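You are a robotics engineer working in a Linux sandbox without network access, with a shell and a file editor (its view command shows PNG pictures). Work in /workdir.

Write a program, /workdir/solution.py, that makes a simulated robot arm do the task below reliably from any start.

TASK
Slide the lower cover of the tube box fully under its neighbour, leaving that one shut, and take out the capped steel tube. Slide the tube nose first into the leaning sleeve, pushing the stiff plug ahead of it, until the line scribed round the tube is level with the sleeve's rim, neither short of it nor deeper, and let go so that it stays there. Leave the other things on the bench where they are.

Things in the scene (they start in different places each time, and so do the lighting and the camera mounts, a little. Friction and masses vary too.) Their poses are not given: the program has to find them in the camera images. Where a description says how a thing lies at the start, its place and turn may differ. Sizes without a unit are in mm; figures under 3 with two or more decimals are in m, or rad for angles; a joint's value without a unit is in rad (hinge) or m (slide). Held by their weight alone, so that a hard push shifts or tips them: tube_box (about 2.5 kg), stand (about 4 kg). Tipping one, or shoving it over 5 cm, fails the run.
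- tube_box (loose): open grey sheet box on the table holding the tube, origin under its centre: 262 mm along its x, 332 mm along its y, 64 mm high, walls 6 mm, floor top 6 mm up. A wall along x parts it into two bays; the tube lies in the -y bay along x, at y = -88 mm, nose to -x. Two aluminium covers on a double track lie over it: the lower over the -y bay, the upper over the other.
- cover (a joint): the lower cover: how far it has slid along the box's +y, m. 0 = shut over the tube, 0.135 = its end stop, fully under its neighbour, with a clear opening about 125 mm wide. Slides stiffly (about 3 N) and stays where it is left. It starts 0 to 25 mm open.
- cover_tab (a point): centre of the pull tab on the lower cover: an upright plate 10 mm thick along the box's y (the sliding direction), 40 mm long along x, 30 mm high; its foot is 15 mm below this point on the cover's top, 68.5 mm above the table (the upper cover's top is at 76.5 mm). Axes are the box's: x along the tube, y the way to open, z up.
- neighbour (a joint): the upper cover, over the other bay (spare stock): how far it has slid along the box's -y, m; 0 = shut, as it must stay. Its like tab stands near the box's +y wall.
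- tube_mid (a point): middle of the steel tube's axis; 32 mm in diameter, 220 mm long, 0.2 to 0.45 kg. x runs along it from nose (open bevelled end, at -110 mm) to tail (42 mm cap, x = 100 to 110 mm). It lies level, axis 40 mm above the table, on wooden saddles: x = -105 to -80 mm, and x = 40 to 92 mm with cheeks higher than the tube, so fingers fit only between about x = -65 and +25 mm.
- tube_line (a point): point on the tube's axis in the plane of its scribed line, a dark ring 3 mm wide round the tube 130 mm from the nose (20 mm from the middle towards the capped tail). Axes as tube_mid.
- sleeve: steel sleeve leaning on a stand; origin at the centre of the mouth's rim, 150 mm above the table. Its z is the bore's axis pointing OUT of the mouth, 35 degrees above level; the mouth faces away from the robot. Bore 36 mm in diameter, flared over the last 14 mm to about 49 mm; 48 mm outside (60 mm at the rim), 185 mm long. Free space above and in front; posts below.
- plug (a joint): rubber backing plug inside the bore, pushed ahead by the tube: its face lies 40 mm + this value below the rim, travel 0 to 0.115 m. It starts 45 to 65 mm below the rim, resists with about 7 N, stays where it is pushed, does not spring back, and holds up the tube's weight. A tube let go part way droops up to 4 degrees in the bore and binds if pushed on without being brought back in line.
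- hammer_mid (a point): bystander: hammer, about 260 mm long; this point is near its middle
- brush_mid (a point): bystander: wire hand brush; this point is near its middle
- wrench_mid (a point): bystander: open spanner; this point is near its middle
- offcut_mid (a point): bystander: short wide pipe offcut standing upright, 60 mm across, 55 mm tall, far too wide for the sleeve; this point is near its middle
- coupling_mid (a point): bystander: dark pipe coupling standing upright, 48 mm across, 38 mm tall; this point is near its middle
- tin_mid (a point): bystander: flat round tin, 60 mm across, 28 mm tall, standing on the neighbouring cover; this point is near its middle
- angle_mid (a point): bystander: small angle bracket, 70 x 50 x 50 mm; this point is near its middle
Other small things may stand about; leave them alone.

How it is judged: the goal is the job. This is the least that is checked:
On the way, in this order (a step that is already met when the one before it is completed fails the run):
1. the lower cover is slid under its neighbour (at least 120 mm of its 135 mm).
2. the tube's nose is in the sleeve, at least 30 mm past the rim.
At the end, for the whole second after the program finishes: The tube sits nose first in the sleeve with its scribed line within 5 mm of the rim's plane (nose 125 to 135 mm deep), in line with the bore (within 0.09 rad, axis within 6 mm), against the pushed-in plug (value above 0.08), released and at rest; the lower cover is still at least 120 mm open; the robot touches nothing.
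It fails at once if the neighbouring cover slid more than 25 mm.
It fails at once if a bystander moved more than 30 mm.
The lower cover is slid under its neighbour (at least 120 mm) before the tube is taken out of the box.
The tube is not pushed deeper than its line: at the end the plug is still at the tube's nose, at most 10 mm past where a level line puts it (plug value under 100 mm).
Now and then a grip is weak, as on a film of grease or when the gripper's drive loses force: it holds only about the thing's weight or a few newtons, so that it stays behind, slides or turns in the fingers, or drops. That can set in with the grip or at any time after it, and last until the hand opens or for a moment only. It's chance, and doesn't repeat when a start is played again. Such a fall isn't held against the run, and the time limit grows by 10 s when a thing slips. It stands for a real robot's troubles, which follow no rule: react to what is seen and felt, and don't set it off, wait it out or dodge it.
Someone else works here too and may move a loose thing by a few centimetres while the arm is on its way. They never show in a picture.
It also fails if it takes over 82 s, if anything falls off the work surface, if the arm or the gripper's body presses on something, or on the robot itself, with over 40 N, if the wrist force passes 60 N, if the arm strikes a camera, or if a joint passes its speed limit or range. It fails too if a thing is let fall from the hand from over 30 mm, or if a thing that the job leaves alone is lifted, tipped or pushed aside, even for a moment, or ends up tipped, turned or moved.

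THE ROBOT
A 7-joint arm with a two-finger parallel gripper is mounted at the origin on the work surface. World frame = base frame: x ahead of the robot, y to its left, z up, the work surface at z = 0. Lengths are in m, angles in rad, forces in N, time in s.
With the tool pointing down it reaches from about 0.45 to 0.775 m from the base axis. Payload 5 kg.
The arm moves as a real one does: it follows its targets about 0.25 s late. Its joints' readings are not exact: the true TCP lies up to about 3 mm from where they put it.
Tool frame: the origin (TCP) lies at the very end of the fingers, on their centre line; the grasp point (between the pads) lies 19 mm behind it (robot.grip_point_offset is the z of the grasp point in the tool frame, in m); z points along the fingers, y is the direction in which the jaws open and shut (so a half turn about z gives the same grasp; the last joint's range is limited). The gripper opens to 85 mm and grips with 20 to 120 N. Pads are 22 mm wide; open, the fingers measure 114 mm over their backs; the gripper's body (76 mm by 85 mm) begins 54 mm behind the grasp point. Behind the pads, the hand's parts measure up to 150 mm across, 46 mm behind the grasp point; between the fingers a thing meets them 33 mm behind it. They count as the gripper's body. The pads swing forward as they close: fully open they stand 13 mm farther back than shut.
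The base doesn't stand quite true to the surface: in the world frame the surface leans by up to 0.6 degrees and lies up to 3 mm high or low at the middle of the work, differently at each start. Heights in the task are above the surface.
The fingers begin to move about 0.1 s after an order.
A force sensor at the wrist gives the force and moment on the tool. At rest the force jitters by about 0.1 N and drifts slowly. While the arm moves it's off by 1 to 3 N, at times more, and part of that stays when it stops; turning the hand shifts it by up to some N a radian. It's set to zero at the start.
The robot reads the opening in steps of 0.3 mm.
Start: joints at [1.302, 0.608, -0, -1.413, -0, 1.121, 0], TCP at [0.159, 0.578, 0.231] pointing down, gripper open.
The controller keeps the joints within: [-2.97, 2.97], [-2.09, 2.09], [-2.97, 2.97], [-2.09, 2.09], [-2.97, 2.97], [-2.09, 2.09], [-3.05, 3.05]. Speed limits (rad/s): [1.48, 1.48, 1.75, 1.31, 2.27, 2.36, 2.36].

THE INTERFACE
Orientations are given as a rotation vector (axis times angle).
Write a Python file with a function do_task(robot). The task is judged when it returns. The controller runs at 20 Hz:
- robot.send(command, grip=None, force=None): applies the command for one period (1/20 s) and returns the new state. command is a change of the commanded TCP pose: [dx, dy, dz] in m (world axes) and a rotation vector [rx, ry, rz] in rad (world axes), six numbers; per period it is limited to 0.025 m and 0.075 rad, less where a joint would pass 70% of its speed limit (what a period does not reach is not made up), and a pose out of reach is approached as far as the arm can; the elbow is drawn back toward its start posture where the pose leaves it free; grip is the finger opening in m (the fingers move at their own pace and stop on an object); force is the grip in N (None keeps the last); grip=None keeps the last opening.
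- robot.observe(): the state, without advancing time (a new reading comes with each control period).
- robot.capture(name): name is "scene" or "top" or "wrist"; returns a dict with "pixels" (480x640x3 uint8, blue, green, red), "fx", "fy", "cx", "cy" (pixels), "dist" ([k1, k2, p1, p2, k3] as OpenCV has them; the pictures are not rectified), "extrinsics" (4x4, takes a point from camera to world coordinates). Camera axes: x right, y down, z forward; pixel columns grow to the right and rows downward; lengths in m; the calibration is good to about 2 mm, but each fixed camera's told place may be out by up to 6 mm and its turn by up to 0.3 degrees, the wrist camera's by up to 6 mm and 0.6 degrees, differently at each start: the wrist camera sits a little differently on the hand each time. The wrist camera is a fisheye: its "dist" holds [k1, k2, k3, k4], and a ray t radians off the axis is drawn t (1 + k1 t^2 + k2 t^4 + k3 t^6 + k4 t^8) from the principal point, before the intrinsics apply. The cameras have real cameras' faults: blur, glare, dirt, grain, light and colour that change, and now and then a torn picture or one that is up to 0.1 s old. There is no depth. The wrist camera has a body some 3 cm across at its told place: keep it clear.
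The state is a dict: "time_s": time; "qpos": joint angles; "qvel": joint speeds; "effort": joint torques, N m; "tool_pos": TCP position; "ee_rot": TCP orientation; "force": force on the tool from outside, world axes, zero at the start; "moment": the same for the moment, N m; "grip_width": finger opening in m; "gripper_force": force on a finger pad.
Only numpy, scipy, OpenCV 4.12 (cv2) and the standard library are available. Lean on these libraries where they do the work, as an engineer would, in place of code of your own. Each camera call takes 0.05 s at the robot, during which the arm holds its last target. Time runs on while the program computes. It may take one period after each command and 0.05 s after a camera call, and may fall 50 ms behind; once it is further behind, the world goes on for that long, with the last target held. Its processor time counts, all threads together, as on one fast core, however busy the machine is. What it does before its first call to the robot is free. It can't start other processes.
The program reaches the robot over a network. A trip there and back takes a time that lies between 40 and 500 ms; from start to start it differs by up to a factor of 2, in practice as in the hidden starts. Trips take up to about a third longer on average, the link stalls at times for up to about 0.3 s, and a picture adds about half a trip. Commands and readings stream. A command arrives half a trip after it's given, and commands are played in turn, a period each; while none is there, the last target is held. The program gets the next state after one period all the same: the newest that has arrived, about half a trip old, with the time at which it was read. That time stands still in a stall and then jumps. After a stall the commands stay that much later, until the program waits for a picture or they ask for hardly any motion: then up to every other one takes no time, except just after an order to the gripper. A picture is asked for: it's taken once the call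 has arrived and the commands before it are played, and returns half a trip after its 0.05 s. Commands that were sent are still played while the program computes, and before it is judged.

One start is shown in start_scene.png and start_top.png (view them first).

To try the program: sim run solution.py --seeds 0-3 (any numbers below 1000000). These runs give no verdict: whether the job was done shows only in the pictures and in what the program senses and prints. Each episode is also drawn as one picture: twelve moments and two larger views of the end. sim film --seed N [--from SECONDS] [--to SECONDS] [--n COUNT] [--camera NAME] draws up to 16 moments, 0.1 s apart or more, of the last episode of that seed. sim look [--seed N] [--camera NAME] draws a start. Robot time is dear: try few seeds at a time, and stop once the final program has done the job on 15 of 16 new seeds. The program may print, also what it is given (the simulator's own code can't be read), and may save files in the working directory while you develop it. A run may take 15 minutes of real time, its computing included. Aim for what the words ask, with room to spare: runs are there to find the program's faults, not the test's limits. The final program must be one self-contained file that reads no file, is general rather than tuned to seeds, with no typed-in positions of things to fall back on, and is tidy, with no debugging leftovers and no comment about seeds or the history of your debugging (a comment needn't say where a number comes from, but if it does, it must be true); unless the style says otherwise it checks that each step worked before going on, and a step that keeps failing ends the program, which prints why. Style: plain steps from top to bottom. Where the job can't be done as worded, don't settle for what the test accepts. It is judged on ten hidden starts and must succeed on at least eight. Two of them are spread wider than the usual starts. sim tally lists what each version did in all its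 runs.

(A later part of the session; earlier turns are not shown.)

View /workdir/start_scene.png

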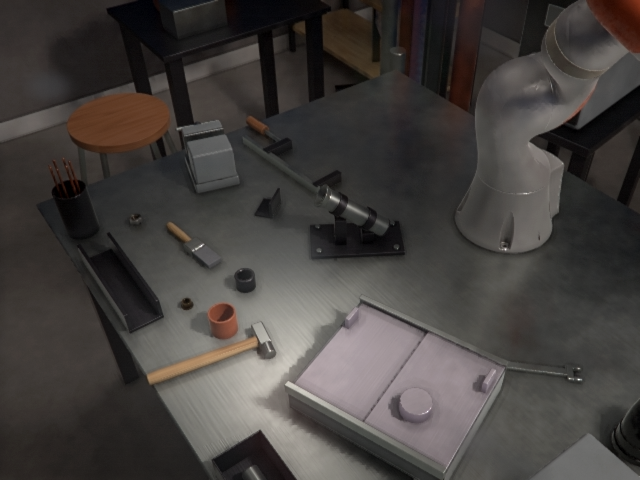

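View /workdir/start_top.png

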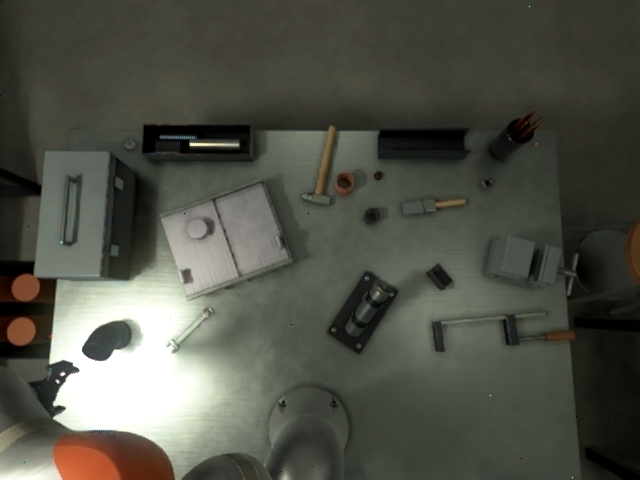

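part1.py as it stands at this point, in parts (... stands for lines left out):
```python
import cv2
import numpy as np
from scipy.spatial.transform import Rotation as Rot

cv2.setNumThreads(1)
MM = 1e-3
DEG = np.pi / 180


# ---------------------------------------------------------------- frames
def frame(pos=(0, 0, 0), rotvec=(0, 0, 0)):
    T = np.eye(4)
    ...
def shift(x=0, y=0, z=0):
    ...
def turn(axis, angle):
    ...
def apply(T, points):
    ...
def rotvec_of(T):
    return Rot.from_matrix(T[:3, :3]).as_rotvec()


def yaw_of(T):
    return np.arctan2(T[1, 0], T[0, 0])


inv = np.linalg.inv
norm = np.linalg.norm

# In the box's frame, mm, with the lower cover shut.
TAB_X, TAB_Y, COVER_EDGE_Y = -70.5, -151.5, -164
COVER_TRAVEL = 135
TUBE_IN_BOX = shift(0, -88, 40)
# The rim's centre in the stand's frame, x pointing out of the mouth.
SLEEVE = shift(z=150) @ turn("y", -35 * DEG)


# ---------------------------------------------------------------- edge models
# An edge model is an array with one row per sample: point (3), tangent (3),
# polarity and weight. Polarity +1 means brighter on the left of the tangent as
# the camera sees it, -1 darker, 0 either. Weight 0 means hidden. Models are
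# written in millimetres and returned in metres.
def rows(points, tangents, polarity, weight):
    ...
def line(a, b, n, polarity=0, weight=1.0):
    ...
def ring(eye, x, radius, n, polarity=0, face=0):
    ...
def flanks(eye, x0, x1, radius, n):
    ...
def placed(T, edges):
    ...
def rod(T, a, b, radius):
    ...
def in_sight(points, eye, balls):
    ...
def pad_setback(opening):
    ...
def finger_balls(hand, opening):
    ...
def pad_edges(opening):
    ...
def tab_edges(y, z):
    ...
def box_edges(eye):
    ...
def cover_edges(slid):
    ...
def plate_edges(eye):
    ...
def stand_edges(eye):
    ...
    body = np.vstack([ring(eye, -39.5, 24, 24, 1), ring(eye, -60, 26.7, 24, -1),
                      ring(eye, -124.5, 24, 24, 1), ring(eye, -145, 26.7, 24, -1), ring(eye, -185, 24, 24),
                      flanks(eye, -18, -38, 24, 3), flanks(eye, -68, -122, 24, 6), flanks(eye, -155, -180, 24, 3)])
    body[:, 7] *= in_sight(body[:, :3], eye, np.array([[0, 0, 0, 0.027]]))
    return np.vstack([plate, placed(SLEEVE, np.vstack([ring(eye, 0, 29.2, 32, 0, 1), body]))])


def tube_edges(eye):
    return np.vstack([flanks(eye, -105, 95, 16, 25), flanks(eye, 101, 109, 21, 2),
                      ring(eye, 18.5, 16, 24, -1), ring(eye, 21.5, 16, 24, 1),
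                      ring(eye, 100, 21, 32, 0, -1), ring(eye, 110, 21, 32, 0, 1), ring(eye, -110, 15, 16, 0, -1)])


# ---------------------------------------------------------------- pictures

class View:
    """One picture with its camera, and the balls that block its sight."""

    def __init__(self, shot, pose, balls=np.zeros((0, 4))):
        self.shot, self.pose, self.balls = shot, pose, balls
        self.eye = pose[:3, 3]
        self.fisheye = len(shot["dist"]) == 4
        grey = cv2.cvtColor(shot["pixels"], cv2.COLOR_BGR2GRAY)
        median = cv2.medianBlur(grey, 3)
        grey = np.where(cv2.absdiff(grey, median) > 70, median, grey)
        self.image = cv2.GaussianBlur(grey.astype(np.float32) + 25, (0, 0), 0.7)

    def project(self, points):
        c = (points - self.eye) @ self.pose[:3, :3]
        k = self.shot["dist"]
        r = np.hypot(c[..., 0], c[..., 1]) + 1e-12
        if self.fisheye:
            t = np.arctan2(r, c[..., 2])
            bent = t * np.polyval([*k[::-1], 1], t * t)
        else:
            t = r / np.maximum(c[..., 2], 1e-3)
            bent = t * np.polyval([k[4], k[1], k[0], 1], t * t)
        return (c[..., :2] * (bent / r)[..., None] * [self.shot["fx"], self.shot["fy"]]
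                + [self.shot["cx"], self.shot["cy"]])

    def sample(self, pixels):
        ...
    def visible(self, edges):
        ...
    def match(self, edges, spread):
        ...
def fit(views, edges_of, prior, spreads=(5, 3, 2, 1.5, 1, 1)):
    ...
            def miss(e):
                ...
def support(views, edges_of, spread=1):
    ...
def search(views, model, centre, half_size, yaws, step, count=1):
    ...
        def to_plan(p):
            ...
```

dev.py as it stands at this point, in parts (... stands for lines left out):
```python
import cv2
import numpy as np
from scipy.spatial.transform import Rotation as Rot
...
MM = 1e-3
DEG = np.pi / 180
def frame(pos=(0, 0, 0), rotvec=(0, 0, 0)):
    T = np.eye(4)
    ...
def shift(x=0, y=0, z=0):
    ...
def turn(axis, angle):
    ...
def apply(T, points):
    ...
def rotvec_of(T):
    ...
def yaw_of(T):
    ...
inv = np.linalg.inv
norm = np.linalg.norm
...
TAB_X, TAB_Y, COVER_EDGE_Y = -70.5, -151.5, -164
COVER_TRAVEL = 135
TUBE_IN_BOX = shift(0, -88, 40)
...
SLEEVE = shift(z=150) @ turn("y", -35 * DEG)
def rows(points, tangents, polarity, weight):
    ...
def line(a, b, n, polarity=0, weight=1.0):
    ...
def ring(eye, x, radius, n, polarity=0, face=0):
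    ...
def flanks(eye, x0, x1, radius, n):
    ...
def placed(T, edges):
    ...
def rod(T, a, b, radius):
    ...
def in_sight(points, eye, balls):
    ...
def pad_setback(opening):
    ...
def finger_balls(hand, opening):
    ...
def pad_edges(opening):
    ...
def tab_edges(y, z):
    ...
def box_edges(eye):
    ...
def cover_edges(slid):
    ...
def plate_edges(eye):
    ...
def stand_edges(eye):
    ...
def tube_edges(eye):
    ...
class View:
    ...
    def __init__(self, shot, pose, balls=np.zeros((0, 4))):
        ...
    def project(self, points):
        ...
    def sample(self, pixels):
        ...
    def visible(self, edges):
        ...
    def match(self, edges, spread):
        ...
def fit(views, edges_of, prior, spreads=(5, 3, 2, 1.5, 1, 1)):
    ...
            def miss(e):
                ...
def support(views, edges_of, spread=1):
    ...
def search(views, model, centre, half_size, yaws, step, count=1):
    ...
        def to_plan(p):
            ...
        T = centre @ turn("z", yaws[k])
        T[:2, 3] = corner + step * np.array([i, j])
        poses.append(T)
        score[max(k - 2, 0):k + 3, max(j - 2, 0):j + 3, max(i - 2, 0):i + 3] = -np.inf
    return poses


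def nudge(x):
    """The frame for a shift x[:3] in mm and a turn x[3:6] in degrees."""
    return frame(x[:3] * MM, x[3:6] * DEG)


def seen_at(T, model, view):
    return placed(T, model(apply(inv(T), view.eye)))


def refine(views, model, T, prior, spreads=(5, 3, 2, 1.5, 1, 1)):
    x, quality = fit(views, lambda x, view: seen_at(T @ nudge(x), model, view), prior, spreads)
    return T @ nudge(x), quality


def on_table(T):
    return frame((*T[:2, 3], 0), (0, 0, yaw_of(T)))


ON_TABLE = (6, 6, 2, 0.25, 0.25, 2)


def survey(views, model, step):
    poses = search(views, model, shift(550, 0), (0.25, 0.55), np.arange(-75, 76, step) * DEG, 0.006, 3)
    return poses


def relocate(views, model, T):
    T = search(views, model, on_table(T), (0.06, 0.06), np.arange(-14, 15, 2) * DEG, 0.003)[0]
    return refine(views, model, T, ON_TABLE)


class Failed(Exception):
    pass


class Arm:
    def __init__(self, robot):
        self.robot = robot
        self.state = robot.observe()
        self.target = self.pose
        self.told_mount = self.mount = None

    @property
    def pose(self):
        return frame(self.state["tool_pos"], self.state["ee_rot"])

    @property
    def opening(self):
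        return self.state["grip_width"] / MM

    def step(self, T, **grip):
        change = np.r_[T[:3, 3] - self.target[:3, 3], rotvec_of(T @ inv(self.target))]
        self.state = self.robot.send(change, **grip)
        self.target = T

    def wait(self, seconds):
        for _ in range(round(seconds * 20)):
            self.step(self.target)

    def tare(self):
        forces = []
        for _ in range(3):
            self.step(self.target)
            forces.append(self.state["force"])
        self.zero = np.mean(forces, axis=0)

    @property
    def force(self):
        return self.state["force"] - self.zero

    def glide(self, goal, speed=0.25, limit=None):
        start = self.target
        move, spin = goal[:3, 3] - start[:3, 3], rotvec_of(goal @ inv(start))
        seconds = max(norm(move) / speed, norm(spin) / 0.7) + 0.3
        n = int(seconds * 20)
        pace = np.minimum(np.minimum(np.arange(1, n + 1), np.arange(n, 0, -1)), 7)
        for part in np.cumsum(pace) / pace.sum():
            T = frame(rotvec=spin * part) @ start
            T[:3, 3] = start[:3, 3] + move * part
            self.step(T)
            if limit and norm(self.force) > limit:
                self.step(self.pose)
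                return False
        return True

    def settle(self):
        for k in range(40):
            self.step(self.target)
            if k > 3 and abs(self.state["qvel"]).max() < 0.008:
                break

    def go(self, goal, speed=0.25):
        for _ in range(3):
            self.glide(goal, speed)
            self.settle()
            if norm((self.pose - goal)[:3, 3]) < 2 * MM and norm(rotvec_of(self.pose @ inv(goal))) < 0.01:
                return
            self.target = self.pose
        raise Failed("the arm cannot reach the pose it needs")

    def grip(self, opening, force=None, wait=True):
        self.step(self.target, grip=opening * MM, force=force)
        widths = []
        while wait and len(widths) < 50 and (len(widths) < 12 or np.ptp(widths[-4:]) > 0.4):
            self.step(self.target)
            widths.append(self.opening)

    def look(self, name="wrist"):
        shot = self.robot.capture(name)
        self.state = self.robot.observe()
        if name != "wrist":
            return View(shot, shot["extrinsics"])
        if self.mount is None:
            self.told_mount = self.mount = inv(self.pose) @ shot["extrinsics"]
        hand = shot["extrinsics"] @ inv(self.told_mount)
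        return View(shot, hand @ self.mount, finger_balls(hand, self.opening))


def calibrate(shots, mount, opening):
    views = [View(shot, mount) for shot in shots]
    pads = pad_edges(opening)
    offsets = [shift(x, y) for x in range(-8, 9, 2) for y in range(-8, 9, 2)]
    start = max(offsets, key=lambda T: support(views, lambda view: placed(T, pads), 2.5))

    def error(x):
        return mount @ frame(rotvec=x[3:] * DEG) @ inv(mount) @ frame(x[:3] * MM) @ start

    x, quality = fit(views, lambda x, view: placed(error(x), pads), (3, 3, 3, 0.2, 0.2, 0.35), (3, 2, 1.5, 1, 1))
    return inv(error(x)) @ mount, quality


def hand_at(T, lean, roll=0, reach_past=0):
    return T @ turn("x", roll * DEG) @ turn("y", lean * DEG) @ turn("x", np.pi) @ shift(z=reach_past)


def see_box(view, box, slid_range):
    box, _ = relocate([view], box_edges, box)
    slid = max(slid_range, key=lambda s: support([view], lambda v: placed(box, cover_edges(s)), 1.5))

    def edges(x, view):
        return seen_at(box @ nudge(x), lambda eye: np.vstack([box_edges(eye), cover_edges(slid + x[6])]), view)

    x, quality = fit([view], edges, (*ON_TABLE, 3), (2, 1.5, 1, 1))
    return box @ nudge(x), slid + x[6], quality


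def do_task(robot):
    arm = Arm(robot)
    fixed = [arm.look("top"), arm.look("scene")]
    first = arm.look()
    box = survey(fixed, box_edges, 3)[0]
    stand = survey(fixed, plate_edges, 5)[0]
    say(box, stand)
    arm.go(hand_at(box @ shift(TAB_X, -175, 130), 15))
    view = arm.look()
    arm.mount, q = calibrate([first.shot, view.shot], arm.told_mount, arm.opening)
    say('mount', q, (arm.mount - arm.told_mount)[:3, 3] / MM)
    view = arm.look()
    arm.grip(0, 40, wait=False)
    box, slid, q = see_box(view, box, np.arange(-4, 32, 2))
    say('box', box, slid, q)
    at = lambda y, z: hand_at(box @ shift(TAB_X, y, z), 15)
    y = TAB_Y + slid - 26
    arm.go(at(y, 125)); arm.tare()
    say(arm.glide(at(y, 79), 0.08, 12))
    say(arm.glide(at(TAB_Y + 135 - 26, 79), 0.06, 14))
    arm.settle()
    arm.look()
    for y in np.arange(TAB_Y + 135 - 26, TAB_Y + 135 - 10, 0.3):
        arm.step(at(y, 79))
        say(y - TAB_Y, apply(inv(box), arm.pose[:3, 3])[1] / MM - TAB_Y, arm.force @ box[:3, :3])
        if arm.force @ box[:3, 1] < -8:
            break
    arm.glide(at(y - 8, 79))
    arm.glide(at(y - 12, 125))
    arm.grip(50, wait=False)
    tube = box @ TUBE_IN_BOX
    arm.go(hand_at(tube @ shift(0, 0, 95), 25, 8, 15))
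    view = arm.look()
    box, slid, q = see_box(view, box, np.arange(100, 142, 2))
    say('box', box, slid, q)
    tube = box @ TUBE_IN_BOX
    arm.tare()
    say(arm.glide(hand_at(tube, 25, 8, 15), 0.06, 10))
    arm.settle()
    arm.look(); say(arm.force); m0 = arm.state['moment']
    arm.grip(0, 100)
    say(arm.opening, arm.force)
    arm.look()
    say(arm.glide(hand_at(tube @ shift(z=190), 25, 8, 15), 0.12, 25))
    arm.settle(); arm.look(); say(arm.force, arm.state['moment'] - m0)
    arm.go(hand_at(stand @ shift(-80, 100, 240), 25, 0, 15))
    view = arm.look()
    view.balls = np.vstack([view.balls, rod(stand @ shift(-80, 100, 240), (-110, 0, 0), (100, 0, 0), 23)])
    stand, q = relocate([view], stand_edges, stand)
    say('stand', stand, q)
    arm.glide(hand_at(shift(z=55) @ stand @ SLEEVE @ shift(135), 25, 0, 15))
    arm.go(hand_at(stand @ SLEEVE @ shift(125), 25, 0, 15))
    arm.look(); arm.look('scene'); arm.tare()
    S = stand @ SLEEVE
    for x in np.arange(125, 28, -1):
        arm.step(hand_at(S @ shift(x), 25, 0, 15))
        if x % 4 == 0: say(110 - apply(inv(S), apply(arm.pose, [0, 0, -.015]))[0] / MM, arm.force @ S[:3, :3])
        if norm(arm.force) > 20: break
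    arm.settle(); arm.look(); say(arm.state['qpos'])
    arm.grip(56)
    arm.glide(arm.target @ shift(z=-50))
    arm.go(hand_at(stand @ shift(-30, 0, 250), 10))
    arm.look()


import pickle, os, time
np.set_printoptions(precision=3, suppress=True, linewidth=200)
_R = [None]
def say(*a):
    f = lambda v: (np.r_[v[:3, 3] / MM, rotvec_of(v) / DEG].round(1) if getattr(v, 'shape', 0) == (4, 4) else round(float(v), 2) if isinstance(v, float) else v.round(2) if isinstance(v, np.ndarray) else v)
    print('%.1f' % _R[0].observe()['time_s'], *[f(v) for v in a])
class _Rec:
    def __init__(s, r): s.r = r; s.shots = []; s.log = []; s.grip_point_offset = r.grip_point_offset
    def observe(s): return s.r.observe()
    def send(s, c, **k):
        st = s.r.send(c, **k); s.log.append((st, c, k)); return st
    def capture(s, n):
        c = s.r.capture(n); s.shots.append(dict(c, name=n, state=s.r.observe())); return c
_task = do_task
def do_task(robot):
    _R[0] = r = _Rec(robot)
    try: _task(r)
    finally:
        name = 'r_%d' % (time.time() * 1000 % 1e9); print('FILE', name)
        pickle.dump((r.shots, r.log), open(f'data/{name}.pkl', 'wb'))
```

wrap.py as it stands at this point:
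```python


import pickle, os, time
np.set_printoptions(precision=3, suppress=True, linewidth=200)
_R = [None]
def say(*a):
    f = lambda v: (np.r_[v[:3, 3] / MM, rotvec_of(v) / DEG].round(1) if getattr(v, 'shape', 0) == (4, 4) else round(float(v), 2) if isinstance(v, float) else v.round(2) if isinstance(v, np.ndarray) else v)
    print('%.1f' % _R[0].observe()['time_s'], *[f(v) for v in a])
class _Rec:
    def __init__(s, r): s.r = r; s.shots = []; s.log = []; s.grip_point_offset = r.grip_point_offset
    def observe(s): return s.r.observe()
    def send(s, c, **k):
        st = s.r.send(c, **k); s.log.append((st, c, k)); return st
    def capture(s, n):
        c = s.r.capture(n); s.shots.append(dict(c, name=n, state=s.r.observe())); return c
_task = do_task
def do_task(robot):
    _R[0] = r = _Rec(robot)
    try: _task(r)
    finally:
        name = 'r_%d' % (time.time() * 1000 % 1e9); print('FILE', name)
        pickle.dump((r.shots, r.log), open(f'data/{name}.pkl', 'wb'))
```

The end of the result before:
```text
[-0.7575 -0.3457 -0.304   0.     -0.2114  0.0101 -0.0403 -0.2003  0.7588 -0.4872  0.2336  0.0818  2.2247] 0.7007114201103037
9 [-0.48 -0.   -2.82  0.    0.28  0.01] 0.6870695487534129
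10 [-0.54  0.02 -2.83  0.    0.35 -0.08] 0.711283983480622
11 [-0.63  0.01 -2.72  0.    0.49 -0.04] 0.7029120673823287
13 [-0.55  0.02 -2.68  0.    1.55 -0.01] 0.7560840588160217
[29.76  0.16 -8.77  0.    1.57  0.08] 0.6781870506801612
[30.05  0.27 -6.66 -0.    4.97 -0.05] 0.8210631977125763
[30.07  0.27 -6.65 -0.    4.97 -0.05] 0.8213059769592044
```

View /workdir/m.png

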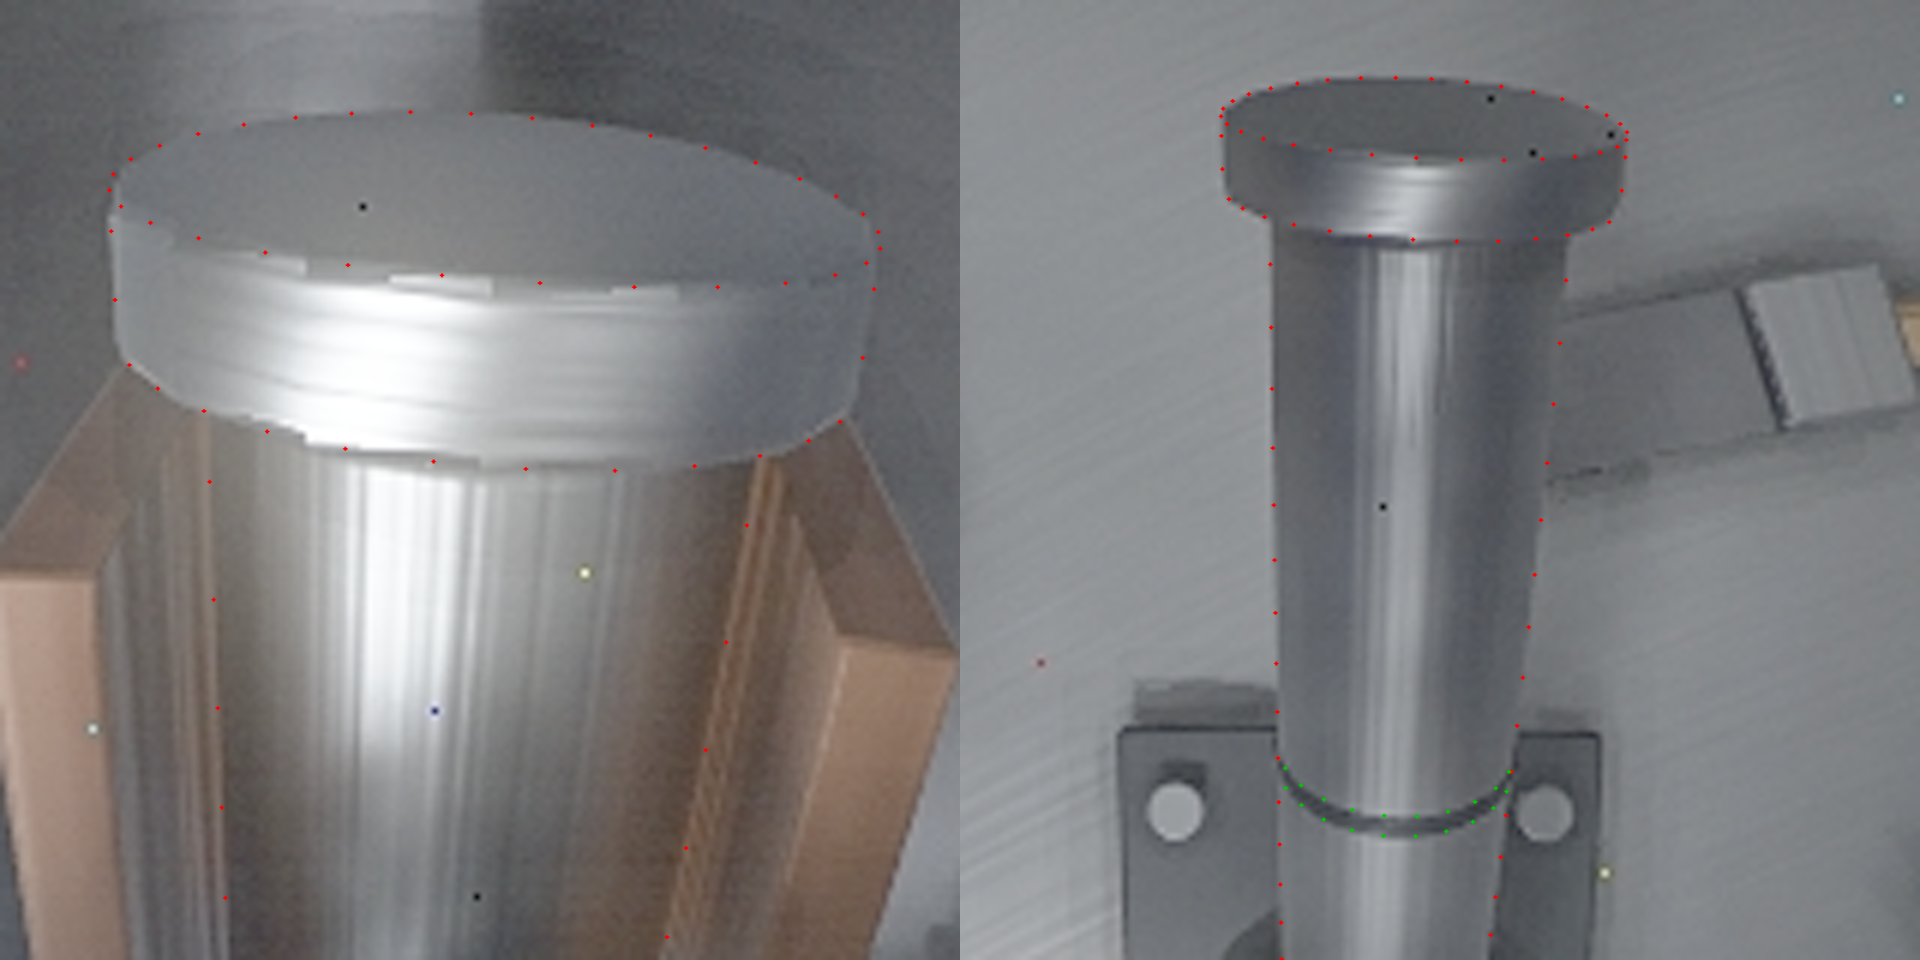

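```bash
cd /workdir; python3 - <<'E'
s=open('part1.py').read()
a=s.index('def tube_edges');b=s.index('# ---------------------------------------------------------------- pictures')
s=s[:a]+'''def tube_marks(eye):
    """The edges across the tube: scribed line, cap and nose."""
    return np.vstack([ring(eye, 18.3, 16, 24, -1), ring(eye, 21.7, 16, 24, 1),
                      ring(eye, 100.7, 20.8, 32, 0, -1), ring(eye, 109.5, 20.8, 32, 0, 1),
                      ring(eye, -108, 15, 16, 0, -1)])


def tube_edges(eye):
    return np.vstack([tube_marks(eye), flanks(eye, -105, 95, 16, 22), flanks(eye, 101, 109, 20.8, 2)])


'''+s[b:]
s='''"""Open the tube box, take out the tube and seat it in the sleeve up to its line.

Things are located by fitting models of their edges to pictures: first roughly
in the two fixed cameras, then closely in the wrist camera, which is calibrated
on the finger pads. The fingers can only take the tube ahead of its line, so it
goes in part way, is let go, and is gripped again near the cap for the rest.

Poses are 4x4 matrices in metres. Plain lengths are in millimetres.
"""
'''+s
s=s.replace('''# In the box's frame, mm, with the lower cover shut.
TAB_X, TAB_Y, COVER_EDGE_Y = -70.5, -151.5, -164
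COVER_TRAVEL = 135
TUBE_IN_BOX = shift(0, -88, 40)
# The rim's centre in the stand's frame, x pointing out of the mouth.
SLEEVE = shift(z=150) @ turn("y", -35 * DEG)
''','''

def nudge(x):
    """The frame for a shift x[:3] in mm and a turn x[3:6] in degrees."""
    return frame(x[:3] * MM, x[3:6] * DEG)


def gap(A, B):
    """How far apart two poses are: (mm, degrees)."""
    return norm((A - B)[:3, 3]) / MM, norm(rotvec_of(A @ inv(B))) / DEG


def on_table(T):
    return frame((*T[:2, 3], 0), (0, 0, yaw_of(T)))


# ---------------------------------------------------------------- dimensions

TAB_X, TAB_Y, COVER_EDGE_Y = -70.5, -151.5, -164.5  # in the box's frame, cover shut
COVER_TRAVEL = 135
TUBE_IN_BOX = shift(0, -88, 40)
SLEEVE = shift(z=150) @ turn("y", -35 * DEG)  # rim in the stand's frame, x out of the mouth
NOSE = 110          # from the tube's middle
LINE_DEPTH = 130    # of the nose when the line is level with the rim
FINGER_BACK = 15    # from the TCP to the back of a shut finger
LEAN = 25           # degrees the hand leans to the tube's tail, to keep the sleeve in reach
FIRST_GRIP, SECOND_GRIP = 4, 58  # places along the tube
GRIP_FORCE = 60
''')
s=s.replace('''inv = np.linalg.inv
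norm = np.linalg.norm

''','').replace("import numpy as np\n","import numpy as np\nfrom numpy.linalg import inv, norm\n").replace("\n\n\n\ndef nudge","\n\n\ndef nudge")
s+='''

def seen_at(T, model, view):
    return placed(T, model(apply(inv(T), view.eye)))


def refine(views, model, T, prior):
    x, quality = fit(views, lambda x, view: seen_at(T @ nudge(x), model, view), prior)
    return T @ nudge(x), quality


# ---------------------------------------------------------------- finding things

STANDING = (6, 6, 2.5, 0.4, 0.4, 2)  # how far a thing on the table may be from a rough pose
SURE = 0.5                           # least share of a model's edges for it to count as seen


def calibrate(shots, told, opening):
    """The wrist camera's true place on the hand, from where it sees the pads."""
    views = [View(shot, told) for shot in shots]
    pads = pad_edges(opening)
    offsets = [shift(x, y) for x in range(-8, 9, 2) for y in range(-8, 9, 2)]
    start = max(offsets, key=lambda T: support(views, lambda view: placed(T, pads), 2.5))

    def error(x):
        return told @ frame(rotvec=x[3:] * DEG) @ inv(told) @ shift(*x[:3]) @ start

    x, quality = fit(views, lambda x, view: placed(error(x), pads),
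                     (3, 3, 3, 0.2, 0.2, 0.35), (3, 2, 1.5, 1, 1))
    return inv(error(x)) @ told, quality


def relocate(view, model, T):
    """A thing on the table, which may have been moved some centimetres from T."""
    T = search([view], model, on_table(T), (0.07, 0.07), np.arange(-16, 17, 2) * DEG, 0.003)[0]
    return refine([view], model, T, STANDING)


def see_box(view, box):
    """The box's pose and how far its lower cover is open."""
    box, _ = relocate(view, box_edges, box)
    openings = [s for s in range(-2, COVER_TRAVEL + 4, 2) if not 40 < s < 70]
    slid = max(openings, key=lambda s: support([view], lambda _: placed(box, cover_edges(s)), 1.5))

    def edges(x, view):
        T = box @ nudge(x)
        return np.vstack([seen_at(T, box_edges, view), placed(T, cover_edges(slid + x[6]))])

    x, quality = fit([view], edges, (*STANDING, 3), (2, 1.5, 1, 1))
    return (box @ nudge(x), slid + x[6]), quality


def see_stand(view, stand, tube):
    """The stand, seen past the tube."""
    return relocate(view.past(rod(tube, (-NOSE, 0, 0), (NOSE, 0, 0), 20)), stand_edges, stand)


def see_tube(views, guesses, prior, tries=4):
    """The best fit of the tube from the most promising guesses. Its long
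    outlines fit almost anywhere along it, so only its marks prove the fit."""
    def marks(T, spread=1):
        return support(views, lambda view: seen_at(T, tube_marks, view), spread)

    guesses = sorted(guesses, key=lambda T: -marks(T, 3))[:tries]
    tube = max((refine(views, tube_edges, T, prior) for T in guesses),
               key=lambda found: found[1] + marks(found[0]))[0]
    return tube, marks(tube)


def see_tube_in_hand(view, held):
    """The tube's pose in the tool frame, where it was `held` unless it slipped."""
    prior = (4, 0.5, 3, 0.01, 2, 0.2)
    tube, quality = see_tube([view], [view.hand @ held @ shift(x) for x in (-3, 0, 3)], prior, 2)
    if quality < SURE + 0.1:
        slips = [view.hand @ inv(hand_on(shift(x), lean, 0, 12))
                 for x in range(-40, 91, 5) for lean in range(0, 56, 5)]
        tube, quality = see_tube([view], [tube] + slips, prior, 6)
    return inv(view.hand) @ tube, quality


def see_tube_in_sleeve(view, stand, depth):
    """The stand and the tube that rests in its sleeve, about `depth` deep."""
    def resting(depth, droop):
        return stand @ SLEEVE @ shift(-14, 0, -2.5) @ turn("y", droop * DEG) @ shift(NOSE + 14 - depth)

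    outside = rod(resting(depth, 3), (depth - NOSE + 10, 0, 0), (NOSE, 0, 0), 18)
    stand, stand_quality = relocate(view.past(outside), stand_edges, stand)
    guesses = [resting(d, droop) for d in range(30, 150, 2) for droop in (2, 5)]
    view = view.past(rod(stand @ SLEEVE, (-34, 0, 0), (-180, 0, 0), 29))
    tube, quality = see_tube([view], guesses, (3, 1.5, 1.2, 0.01, 1.5, 1))
    return (stand, tube), min(quality, stand_quality)


def see_fallen_tube(views, middle):
    """A rough pose of the tube lying on the table, in the box or on its covers."""
    guesses = []
    for height in (18, 40, 92):
        guesses += search(views, lambda eye: tube_edges(eye)[::2], middle @ shift(z=height),
                          (0.27, 0.42), np.arange(0, 360, 4) * DEG, 0.005, 4)
    guesses = [T @ flip @ shift(x) for T in guesses for flip in (np.eye(4), turn("z", np.pi))
               for x in range(-16, 17, 4)]
    return see_tube(views[:1], guesses, (6, 6, 10, 0.01, 5, 3), 8)


def depth_in(stand, tube):
    """How far the nose is past the rim, judged at the scribed line."""
    return LINE_DEPTH - (inv(stand @ SLEEVE) @ tube @ shift(LINE_DEPTH - NOSE))[0, 3] / MM


# ---------------------------------------------------------------- the arm

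class Failed(Exception):
    """A step that cannot be done; it ends the program."""


class Slipped(Exception):
    """The tube is no longer held well enough to go on."""


def hand_on(T, lean, roll=0, past=0):
    """The tool pose that points down on frame T with the jaws along its y,
    leaning to its +x, rolled about its x, with the TCP `past` mm beyond it."""
    return T @ turn("x", roll * DEG) @ turn("y", lean * DEG) @ turn("x", np.pi) @ shift(z=past)


def in_reach(hand):
    """Whether the elbow can span the distance from shoulder to wrist."""
    return 0.425 < norm((hand @ shift(z=-299))[:3, 3] - [0, 0, 0.36]) < 0.81


def roll_to_reach(tube, held):
    """The least turn about the tube's axis that puts the hand within reach."""
    for roll in (0, 15, -15, 30, -30, 45, -45):
        if in_reach(tube @ turn("x", roll * DEG) @ inv(held)):
            return turn("x", roll * DEG)
    raise Slipped("the sleeve is out of reach with this grip")


class Arm:
    """The robot, with the commanded pose kept track of."""

    def __init__(self, robot):
        self.robot = robot
        self.state = robot.observe()
        self.target = self.pose
        self.zero = np.zeros(3)
        self.first_shot = robot.capture("wrist")
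        self.mount = self.told_mount = inv(self.pose) @ self.first_shot["extrinsics"]

    @property
    def pose(self):
        return frame(self.state["tool_pos"], self.state["ee_rot"])

    @property
    def opening(self):
        return self.state["grip_width"] / MM

    @property
    def holding(self):
        return 26 < self.opening < 44

    @property
    def force(self):
        return self.state["force"] - self.zero

    def step(self, T, **grip):
        change = np.r_[(T - self.target)[:3, 3], rotvec_of(T @ inv(self.target))]
        self.state = self.robot.send(change, **grip)
        self.target = T

    def tare(self):
        self.zero = self.state["force"].copy()

    def glide(self, goal, speed=0.28, limit=np.inf):
        """Send a straight move. If the force passes `limit`, give way and return False."""
        start = self.target
        move, spin = (goal - start)[:3, 3], rotvec_of(goal @ inv(start))
        n = int(20 * max(norm(move) / speed, norm(spin) / 0.7)) + 6
        pace = np.minimum(np.minimum(np.arange(1, n + 1), np.arange(n, 0, -1)), 6)
        for part in np.cumsum(pace) / pace.sum():
            T = frame(rotvec=spin * part) @ start
            T[:3, 3] = start[:3, 3] + move * part
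            self.step(T)
            if norm(self.force) > limit:
                self.give_way()
                return False
        return True

    def give_way(self):
        """Take back the part of the command that the arm has not yet followed."""
        start, back = self.target, (self.pose - self.target)[:3, 3]
        for part in np.linspace(0, 1, int(norm(back) / 0.015) + 2)[1:]:
            self.step(frame(back * part) @ start)

    def settle(self):
        for k in range(50):
            self.step(self.target)
            arrived = gap(self.pose, self.target)[0] < 0.8 and k > 3
            if abs(self.state["qvel"]).max() < 0.012 and (arrived or k > 16):
                return

    def go(self, goal, speed=0.28):
        """A move through free space that ends at rest on the goal."""
        for _ in range(3):
            self.glide(goal, speed)
            self.settle()
            distance, angle = gap(self.pose, goal)
            if distance < 2 and angle < 0.6:
                self.tare()
                return
            self.target = self.pose
        raise Failed("the arm cannot reach a pose it needs")

    def grip(self, opening, wait=True):
        """Order an opening and wait until the fingers are there or have stopped."""
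        before = self.opening
        self.step(self.target, grip=opening * MM, force=GRIP_FORCE)
        readings = {}
        for _ in range(40 if wait else 0):
            self.step(self.target)
            readings[self.state["time_s"]] = self.opening
            last = list(readings.values())[-4:]
            stopped = len(last) == 4 and np.ptp(last) < 0.4 and abs(last[0] - before) > 2
            if stopped or abs(self.opening - opening) < 2:
                return

    def look(self, camera="wrist"):
        shot = self.robot.capture(camera)
        self.state = self.robot.observe()
        if camera != "wrist":
            return View(shot, shot["extrinsics"])
        hand = shot["extrinsics"] @ inv(self.told_mount)
        view = View(shot, hand @ self.mount, finger_balls(hand, self.opening))
        view.hand = hand
        return view

    def see(self, finder, *args):
        """What finder(view, *args) makes of a wrist picture, or None if three fail."""
        for _ in range(3):
            found, quality = finder(self.look(), *args)
            if quality > SURE:
                return found
        return None

    def must_see(self, what, finder, *args):
        found = self.see(finder, *args)
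        if found is None:
            raise Failed(f"{what} cannot be made out")
        return found


# ---------------------------------------------------------------- the steps

def survey(arm):
    """Rough poses of the box and the stand, from the fixed cameras."""
    views = [arm.look("top"), arm.look("scene")]
    bench, size = shift(550, 0), (0.25, 0.55)
    box = search(views, box_edges, bench, size, np.arange(-75, 76, 3) * DEG, 0.006)[0]
    stand = search(views, plate_edges, bench, size, np.arange(-85, 86, 5) * DEG, 0.006)[0]
    return box, stand


def at_tab(box, y, z):
    return hand_on(box @ shift(TAB_X, y, z), 15)


def calibrate_wrist_camera(arm):
    for _ in range(3):
        arm.mount, quality = calibrate([arm.first_shot, arm.look().shot], arm.told_mount, arm.opening)
        if quality > SURE:
            return
        arm.first_shot = arm.look().shot
    raise Failed("the wrist camera cannot make out the finger pads")


def over_tube(tube, height, roll):
    return hand_on(shift(z=height) @ tube @ shift(FIRST_GRIP), LEAN, roll, 14)


BOX_ROLL = 8  # degrees; keeps the knuckles clear of the open cover's edge


def open_cover(arm, box):
    """Push the tab to its end stop with shut fingers. Ends above the tube."""
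    arm.grip(0, wait=False)
    box, slid = arm.must_see("the box", see_box, box)
    for _ in range(3):
        start = TAB_Y + slid - 5 - FINGER_BACK - 8
        expected = box
        arm.go(at_tab(box, start, 115))
        box, slid = arm.must_see("the box", see_box, box)
        if gap(box, expected)[0] > 4:
            continue
        # The box slides almost as easily as its cover, so the push ends by measure.
        end = TAB_Y + COVER_TRAVEL - 5 - FINGER_BACK + 0.5
        if arm.glide(at_tab(box, start, 79), 0.07, 12) and arm.glide(at_tab(box, end, 79), 0.07, 15):
            arm.settle()
        arm.glide(arm.target @ shift(y=8) @ shift(z=-10))
        arm.glide(shift(z=35) @ arm.target)
        arm.grip(50, wait=False)
        arm.go(over_tube(box @ TUBE_IN_BOX, 95, BOX_ROLL))
        box, slid = arm.must_see("the box", see_box, box)
        if slid > COVER_TRAVEL - 4:
            return box
        arm.grip(0, wait=False)
    raise Failed("the cover does not open fully")


def see_tube_on_saddles(view, box):
    guesses = [box @ TUBE_IN_BOX @ shift(x) for x in range(-21, 22, 3)]
    return see_tube([view], guesses, (4, 1, 1, 0.01, 0.3, 0.5), 2)


def find_tube(arm, box, stand):
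    """The tube's pose and the roll to take it with. Starts and ends above it."""
    tube = arm.see(see_tube_on_saddles, box)
    if tube is not None:
        return tube, BOX_ROLL
    middle = frame((box + stand)[:3, 3] * [0.5, 0.5, 0])
    arm.glide(shift(z=120) @ arm.target)
    arm.grip(85, wait=False)
    arm.go(hand_on(middle @ shift(-20, 0, 290), 10))
    tube, _ = see_fallen_tube([arm.look(), arm.look("scene")], middle)
    arm.grip(50, wait=False)
    tube = upright(tube)
    arm.go(over_tube(tube, max(95, 215 - tube[2, 3] / MM), 0))
    guesses = [tube @ shift(x, y, z) for x in range(-12, 13, 3) for y in (-4, 0, 4) for z in (-10, 0, 10)]
    tube = arm.must_see("the fallen tube", lambda view: see_tube([view], guesses, (4, 4, 6, 0.01, 3, 2)))
    return upright(tube), 0


def upright(tube):
    """The same tube axis, with y level."""
    return frame(tube[:3, 3], (0, 0, yaw_of(tube))) @ turn("y", -np.arcsin(tube[2, 0]))


def check_grip(arm, held):
    """The tube's pose in the hand; raises Slipped if it is gone or badly placed."""
    held = arm.see(see_tube_in_hand, held) if arm.holding else None
    if held is None:
        raise Slipped("the tube is not where the hand took it")
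    place, lean = grip_of(held)
    if not (place > -20 and 8 < lean < 52):
        raise Slipped("the tube has slid or turned too far in the fingers")
    return held


def grip_of(held):
    """Where along the tube the pads are (mm), and the hand's lean on it (degrees)."""
    hand = inv(held)
    tip, pointing = hand[:3, 3] / MM, hand[:3, 2]
    return tip[0] - pointing[0] * tip[2] / pointing[2], np.arctan2(-pointing[0], -pointing[2]) / DEG


def take_tube(arm, tube, roll):
    """Grip the tube near its middle and lift it. Returns its pose in the hand."""
    past = min(14, tube[2, 3] / MM - 8)  # the fingertips stay off the table
    grasp = hand_on(tube @ shift(FIRST_GRIP), LEAN, roll, past)
    arm.glide(shift(z=55) @ grasp, 0.15)
    if not arm.glide(grasp, 0.06, 12):
        arm.glide(shift(z=60) @ arm.target)
        raise Slipped("the hand met something on its way down to the tube")
    arm.settle()
    arm.grip(0)
    taken = inv(hand_on(shift(FIRST_GRIP), LEAN, 0, past))
    arm.glide(shift(z=12) @ grasp, 0.05)
    arm.go(shift(z=85) @ grasp, 0.15)
    held = check_grip(arm, taken)
    distance, angle = gap(held, taken)
    if distance > 8 or angle > 5:
        raise Slipped("the tube moved in the fingers as it was lifted")
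    return held


def feed(arm, stand, distance, speed=35):
    """Move `distance` mm into the bore, yielding to side forces. False if it jams."""
    bore = (stand @ SLEEVE)[:3, :3]
    n = int(20 * abs(distance) / speed) + 4
    pace = np.minimum(np.minimum(np.arange(1, n + 1), np.arange(n, 0, -1)), 4)
    for advance in distance * pace / pace.sum():
        force = arm.force @ bore
        if force[0] > 22 or norm(force[1:]) > 18:
            arm.give_way()
            return False
        give = 0.03 * (force[1:] - np.clip(force[1:], -3, 3))
        arm.step(frame(bore @ np.r_[-advance, give] * MM) @ arm.target)
    arm.settle()
    return True


def line_up(arm, stand, held):
    """Find the sleeve from close by and bring the nose before its mouth."""
    for _ in range(3):
        arm.glide(shift(z=max(0, 215 - arm.target[2, 3] / MM)) @ arm.target)
        arm.go(stand @ shift(-80, 135, 240) @ inv(held))
        held = check_grip(arm, held)
        stand = arm.must_see("the sleeve", see_stand, stand, arm.pose @ held)
        before, _ = relocate(arm.look("scene"), stand_edges, stand)

        roll = roll_to_reach(stand @ SLEEVE @ shift(25 - grip_of(held)[0]), held)
        arm.go(stand @ SLEEVE @ shift(NOSE + 35, 0, 55) @ roll @ inv(held))
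        after, quality = relocate(arm.look("scene"), stand_edges, before)
        if quality > SURE / 2 and gap(before @ SLEEVE, after @ SLEEVE)[0] > 8:
            continue
        for _ in range(3):
            earlier, held = held, check_grip(arm, held)
            if max(gap(held, earlier)) < 2.5:
                roll = roll_to_reach(stand @ SLEEVE @ shift(25 - grip_of(held)[0]), held)
                arm.glide(stand @ SLEEVE @ shift(NOSE + 12) @ roll @ inv(held), 0.12)
                return stand, held, roll
            arm.go(stand @ SLEEVE @ shift(NOSE + 35, 0, 55) @ roll @ inv(held))
        raise Slipped("the tube keeps moving in the fingers")
    raise Failed("the stand does not stay put")


def start_tube(arm, stand, held):
    """Feed the tube in until the fingers near the rim. Returns the stand and the depth."""
    for _ in range(3):
        stand, held, roll = line_up(arm, stand, held)
        # Pause short of the plug, as a tube that had slid forward would end too deep.
        entered = feed(arm, stand, 12 + 40)
        held = check_grip(arm, held)
        depth = depth_in(stand, arm.pose @ held)
        if entered and depth > 30:
            goal = min(NOSE + grip_of(held)[0] - 27, LINE_DEPTH - 25)
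            feed(arm, stand, goal - depth)
            return stand, goal
        arm.glide(frame((stand @ SLEEVE)[:3, 0] * (depth + 35) * MM) @ arm.target, 0.08)
    raise Failed("the tube does not enter the sleeve")


def put_back(arm, box):
    """Lay a slipped tube on its saddles, and end above them with the hand open."""
    above = over_tube(box @ TUBE_IN_BOX, 95, BOX_ROLL)
    if gap(arm.target, above)[0] > 60:
        arm.glide(shift(z=max(0, 290 - arm.target[2, 3] / MM)) @ arm.target)
        arm.glide(shift(z=130) @ above)
    if arm.holding:
        arm.go(above, 0.12)
        arm.step(arm.target, grip=0, force=20)  # lets a turned tube swing level as it lands
        arm.glide(shift(z=-92) @ above, 0.05, 15)
        arm.settle()
        if (above - arm.pose)[2, 3] < 70 * MM and arm.holding:
            raise Failed("the slipped tube cannot be laid down")
    arm.grip(50)
    arm.go(above, 0.15)


def let_go_and_inspect(arm, stand, depth):
    arm.grip(58)
    arm.glide(arm.target @ shift(z=-45), 0.15)
    arm.go(hand_on(stand @ shift(-30, 0, 245), 10))
    return arm.see(see_tube_in_sleeve, stand, depth)


def push_to_line(arm, stand, tube):
    """Take the tube behind its line, lift it in line with the bore and push it home."""
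    depth = depth_in(stand, tube)
    held = inv(hand_on(shift(SECOND_GRIP), LEAN, 0, 16))
    roll = roll_to_reach(stand @ SLEEVE @ shift(NOSE - LINE_DEPTH), held)
    grasp = tube @ roll @ inv(held)
    arm.glide(shift(z=60) @ grasp)
    if not arm.glide(grasp, 0.08, 14):
        return
    arm.settle()
    arm.tare()
    arm.grip(0)
    if arm.holding:
        arm.glide(stand @ SLEEVE @ shift(NOSE - depth) @ roll @ inv(held), 0.03)
        feed(arm, stand, LINE_DEPTH - depth, 25)


def do_task(robot):
    arm = Arm(robot)
    try:
        box, stand = survey(arm)
        arm.go(at_tab(box, TAB_Y - 20, 135))
        calibrate_wrist_camera(arm)
        box = open_cover(arm, box)

        for _ in range(4):
            try:
                held = take_tube(arm, *find_tube(arm, box, stand))
                stand, depth = start_tube(arm, stand, held)
                break
            except Slipped as why:
                print(f"Trying again: {why}.")
                put_back(arm, box)
        else:
            raise Failed("the tube keeps slipping")

        for _ in range(5):
            found = let_go_and_inspect(arm, stand, depth)
            if found is None:
                raise Failed("the tube cannot be made out in the sleeve")
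            stand, tube = found
            depth = depth_in(stand, tube)
            if depth > LINE_DEPTH + 4:
                raise Failed(f"the tube went {depth - LINE_DEPTH:.1f} mm past its line")
            if depth > LINE_DEPTH - 2:
                print(f"Done: the nose is {depth:.1f} mm deep.")
                return
            push_to_line(arm, stand, tube)
            depth = LINE_DEPTH
        raise Failed("the tube does not go in up to its line")
    except (Failed, Slipped) as why:
        print(f"Stopped: {why}.")
'''
s=s.replace('''    def project(self, points):''','''    def past(self, balls):
        """The same picture with more things in the way."""
        view = copy.copy(self)
        view.balls = np.vstack([self.balls, balls])
        return view

    def project(self, points):''').replace("import cv2\n","import copy\n\nimport cv2\n")
open('solution.py','w').write(s)
E
cat > wrap.py <<'E'


import pickle, os, time
np.set_printoptions(precision=3, suppress=True, linewidth=200)
_R = [None]
def _f(v):
    if getattr(v, 'shape', 0) == (4, 4): return str(np.r_[v[:3, 3] / MM, rotvec_of(v) / DEG].round(1))
    if isinstance(v, (tuple, list)): return ' '.join(_f(x) for x in v)
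    if isinstance(v, float): return '%.2f' % v
    return str(v.round(1) if isinstance(v, np.ndarray) else v)
def say(*a): print('%.1f' % _R[0].observe()['time_s'], _f(a))
def _log(name, show=lambda r, a: r):
    g = globals()[name]
    def w(*a, **k):
        n = len(_R[0].log); r = g(*a, **k); _R[0].mark = n
        _R[0].calls.append((name, len(_R[0].shots) - 1, r, [x for x in a if isinstance(x, (np.ndarray, float, int))]))
        say(name, show(r, a)); return r
    globals()[name] = w
def _forces(a):
    F = np.array([s['force'] - a[0].zero for s, _, _ in _R[0].log[_R[0].mark:]]) @ (a[1] @ SLEEVE)[:3, :3]
    return 'min', F.min(0), 'max', F.max(0), 'gf', a[0].state['gripper_force']
_log('survey'); _log('calibrate', lambda r, a: ((r[0] - a[1])[:3, 3] / MM, r[1])); _log('see_box'); _log('see_stand')
_log('see_tube_on_saddles', lambda r, a: (inv(a[1] @ TUBE_IN_BOX) @ r[0], r[1]))
_log('see_tube_in_hand', lambda r, a: (grip_of(r[0]), 'tipz', inv(r[0])[2, 3] / MM, r[1]))
_log('see_tube_in_sleeve', lambda r, a: (inv(a[1]) @ r[0][0], inv(r[0][0] @ SLEEVE) @ r[0][1], 'depth', depth_in(*r[0]), r[1]))
_log('feed', lambda r, a: (r, a[2], _forces(a))); _log('see_fallen_tube'); _log('put_back')
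_rel = relocate
def relocate(v, m, T):
    r = _rel(v, m, T)
    if not v.fisheye: say('scene', gap(r[0] @ SLEEVE, T @ SLEEVE), r[1])
    return r
class _Rec:
    def __init__(s, r): s.r = r; s.shots = []; s.log = []; s.calls = []
    def observe(s): return s.r.observe()
    def send(s, c, **k):
        st = s.r.send(c, **k); s.log.append((st, c, k)); return st
    def capture(s, n):
        c = s.r.capture(n); s.shots.append(dict(c, name=n, state=s.r.observe())); return c
_task = do_task
def do_task(robot):
    _R[0] = r = _Rec(robot)
    try: _task(r)
    finally:
        name = 'r_%d' % (time.time() * 1000 % 1e9); print('FILE', name)
        pickle.dump((r.shots, r.log, r.calls), open(f'data/{name}.pkl', 'wb'))
E
cat solution.py wrap.py > dev.py; sim run dev.py --seeds 0,2,3 || sim run dev.py --seeds 2-3
```

```text
seed 0: ran (14.57 s, 1.77 s of it while the program computed)
  peaks (forces smoothed over 0.04 s; joint_speed as a share of its limit): {'wrist_N': 1.58, 'joint_speed': 0.37}
  printed:
    1.6 survey [478. 222.   0.   0.   0.  12.] [ 466. -186.    0.    0.    0.  -35.]
    6.9 calibrate [ 3.7 -2.4  2.7] 0.72
    7.3 see_box [468.7 221.6   2.5   0.6  -0.5  11.4] 20.80 0.71
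    10.6 see_box [465.8 220.1  -0.8   0.1   0.1  11.6] -0.82 0.71
    12.0 see_box [475.3 222.5  -0.2   0.1   0.6  11.5] -1.36 0.60
    13.2 see_box [473.1 229.   -2.3   1.   -0.1  11.6] 15.77 0.70
    Stopped: the cover does not open fully.
    FILE r_218260893
seed 2: ran (58.95 s, 3.33 s of it while the program computed)
  peaks (forces smoothed over 0.04 s; joint_speed as a share of its limit): {'wrist_N': 10.03, 'joint_speed': 0.61}
  printed:
    1.4 survey [544. 282.   0.   0.   0.  15.] [466. -96.   0.   0.   0. -20.]
    6.6 calibrate [ 5.1 -1.4  0.4] 0.75
    7.0 see_box [543.1 277.3  -0.7   0.4  -0.3  15.3] 23.55 0.77
    10.2 see_box [543.3 277.5  -0.7   0.4  -0.4  15.4] 23.67 0.77
    17.1 see_box [544.3 276.8  -1.8   1.1  -0.6  15.2] 136.58 0.79
    17.3 see_tube_on_saddles [1.3 1.  2.  0.  0.1 0.2] 0.69
    22.1 see_tube_in_hand 4.94 24.35 tipz -13.07 0.63
    26.8 see_tube_in_hand 4.91 24.35 tipz -13.19 0.68
    27.1 see_stand [ 467.3 -101.5   -2.2    0.2   -0.2  -19.3] 0.81
    27.4 scene 9.14 0.38 0.69
    30.6 scene 0.81 0.34 0.82
    31.1 see_tube_in_hand 5.05 24.24 tipz -13.17 0.71
    33.9 feed True 52 min [-0.4 -0.1 -1.3] max [0.4 0.7 0.2] gf 59.54
    34.2 see_tube_in_hand 5.03 24.29 tipz -13.25 0.70
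    36.6 feed True 48.05 min [-0.3 -0.2 -0.6] max [8.6 1.8 0.7] gf 59.88
    39.8 see_tube_in_sleeve [-1.6 -1.  -0.1 -0.1  0.  -0.4] [24.5 -0.  -5.6  0.   4.9  0.1] depth 85.53 0.73
    45.9 feed True 44.47 min [-1.7 -0.5 -2.6] max [7.1 0.7 3.7] gf 59.77
    48.9 see_tube_in_sleeve [-0.1  0.  -0.2 -0.  -0.   0. ] [23.6 -0.1 -5.5 -0.   4.9 -0.1] depth 86.46 0.72
    54.6 feed True 43.54 min [-2.2 -0.8 -2.7] max [10.1  0.9 -0.2] gf 59.75
    57.6 see_tube_in_sleeve [-0.  -0.  -0.1 -0.  -0.  -0. ] [-20.1   0.1  -2.3  -0.    3.8  -0.2] depth 130.11 0.83
    Done: the nose is 130.1 mm deep.
    FILE r_218388695
seed 3: ran (46.38 s, 3.01 s of it while the program computed)
  peaks (forces smoothed over 0.04 s; joint_speed as a share of its limit): {'wrist_N': 10.94, 'joint_speed': 0.4}; upsets: ['stand was moved 25 mm at 23.6 s']
  printed:
    1.4 survey [532. 210.   0.   0.   0. -15.] [ 544. -270.    0.    0.    0.  -10.]
    6.7 calibrate [ 0.2 -0.7  3.3] 0.75
    7.2 see_box [533.1 207.2  -2.8   0.6  -0.4 -13.9] 6.68 0.77
    10.4 see_box [532.9 207.2  -2.7   0.5  -0.5 -14. ] 6.48 0.78
    16.6 see_box [532.5 207.4  -2.5   0.6  -0.4 -14.1] 134.63 0.74
    16.8 see_tube_on_saddles [-2.5 -0.   0.1  0.  -0.1  0.1] 0.73
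    21.7 see_tube_in_hand 4.40 24.96 tipz -12.49 0.69
    24.4 see_tube_in_hand 4.38 24.93 tipz -12.39 0.75
    24.8 see_stand [ 528.1 -250.3   -3.9    0.2   -0.1   -9.5] 0.81
    25.1 scene 6.70 0.23 0.70
    27.4 scene 1.42 0.46 0.77
    27.6 see_tube_in_hand 4.48 24.75 tipz -12.67 0.74
    30.5 feed True 52 min [-0.6 -0.4 -1. ] max [0.6 0.5 0.5] gf 59.51
    30.8 see_tube_in_hand 4.56 24.63 tipz -12.73 0.75
    33.0 feed True 47.35 min [-0.1 -0.4 -0.4] max [7.  1.2 0.5] gf 59.78
    36.0 see_tube_in_sleeve [-0.7 -0.6  0.3  0.  -0.3 -0.1] [24.4  0.1 -5.7 -0.   5.1 -0. ] depth 85.64 0.84
    41.9 feed True 44.36 min [-2.3  0.1 -2.7] max [11.   1.4 -0. ] gf 59.76
    45.0 see_tube_in_sleeve [-0.  -0.1 -0.1  0.1  0.2 -0.1] [-20.7   0.5  -2.1  -0.    3.7  -0.1] depth 130.72 0.83
    Done: the nose is 130.7 mm deep.
    FILE r_218308879
seed 0 drawn, picture: /workdir/pics/film_9_0.png
seed 2 drawn, picture: /workdir/pics/film_9_2.png
seed 3 drawn, picture: /workdir/pics/film_9_3.png
3 run
```

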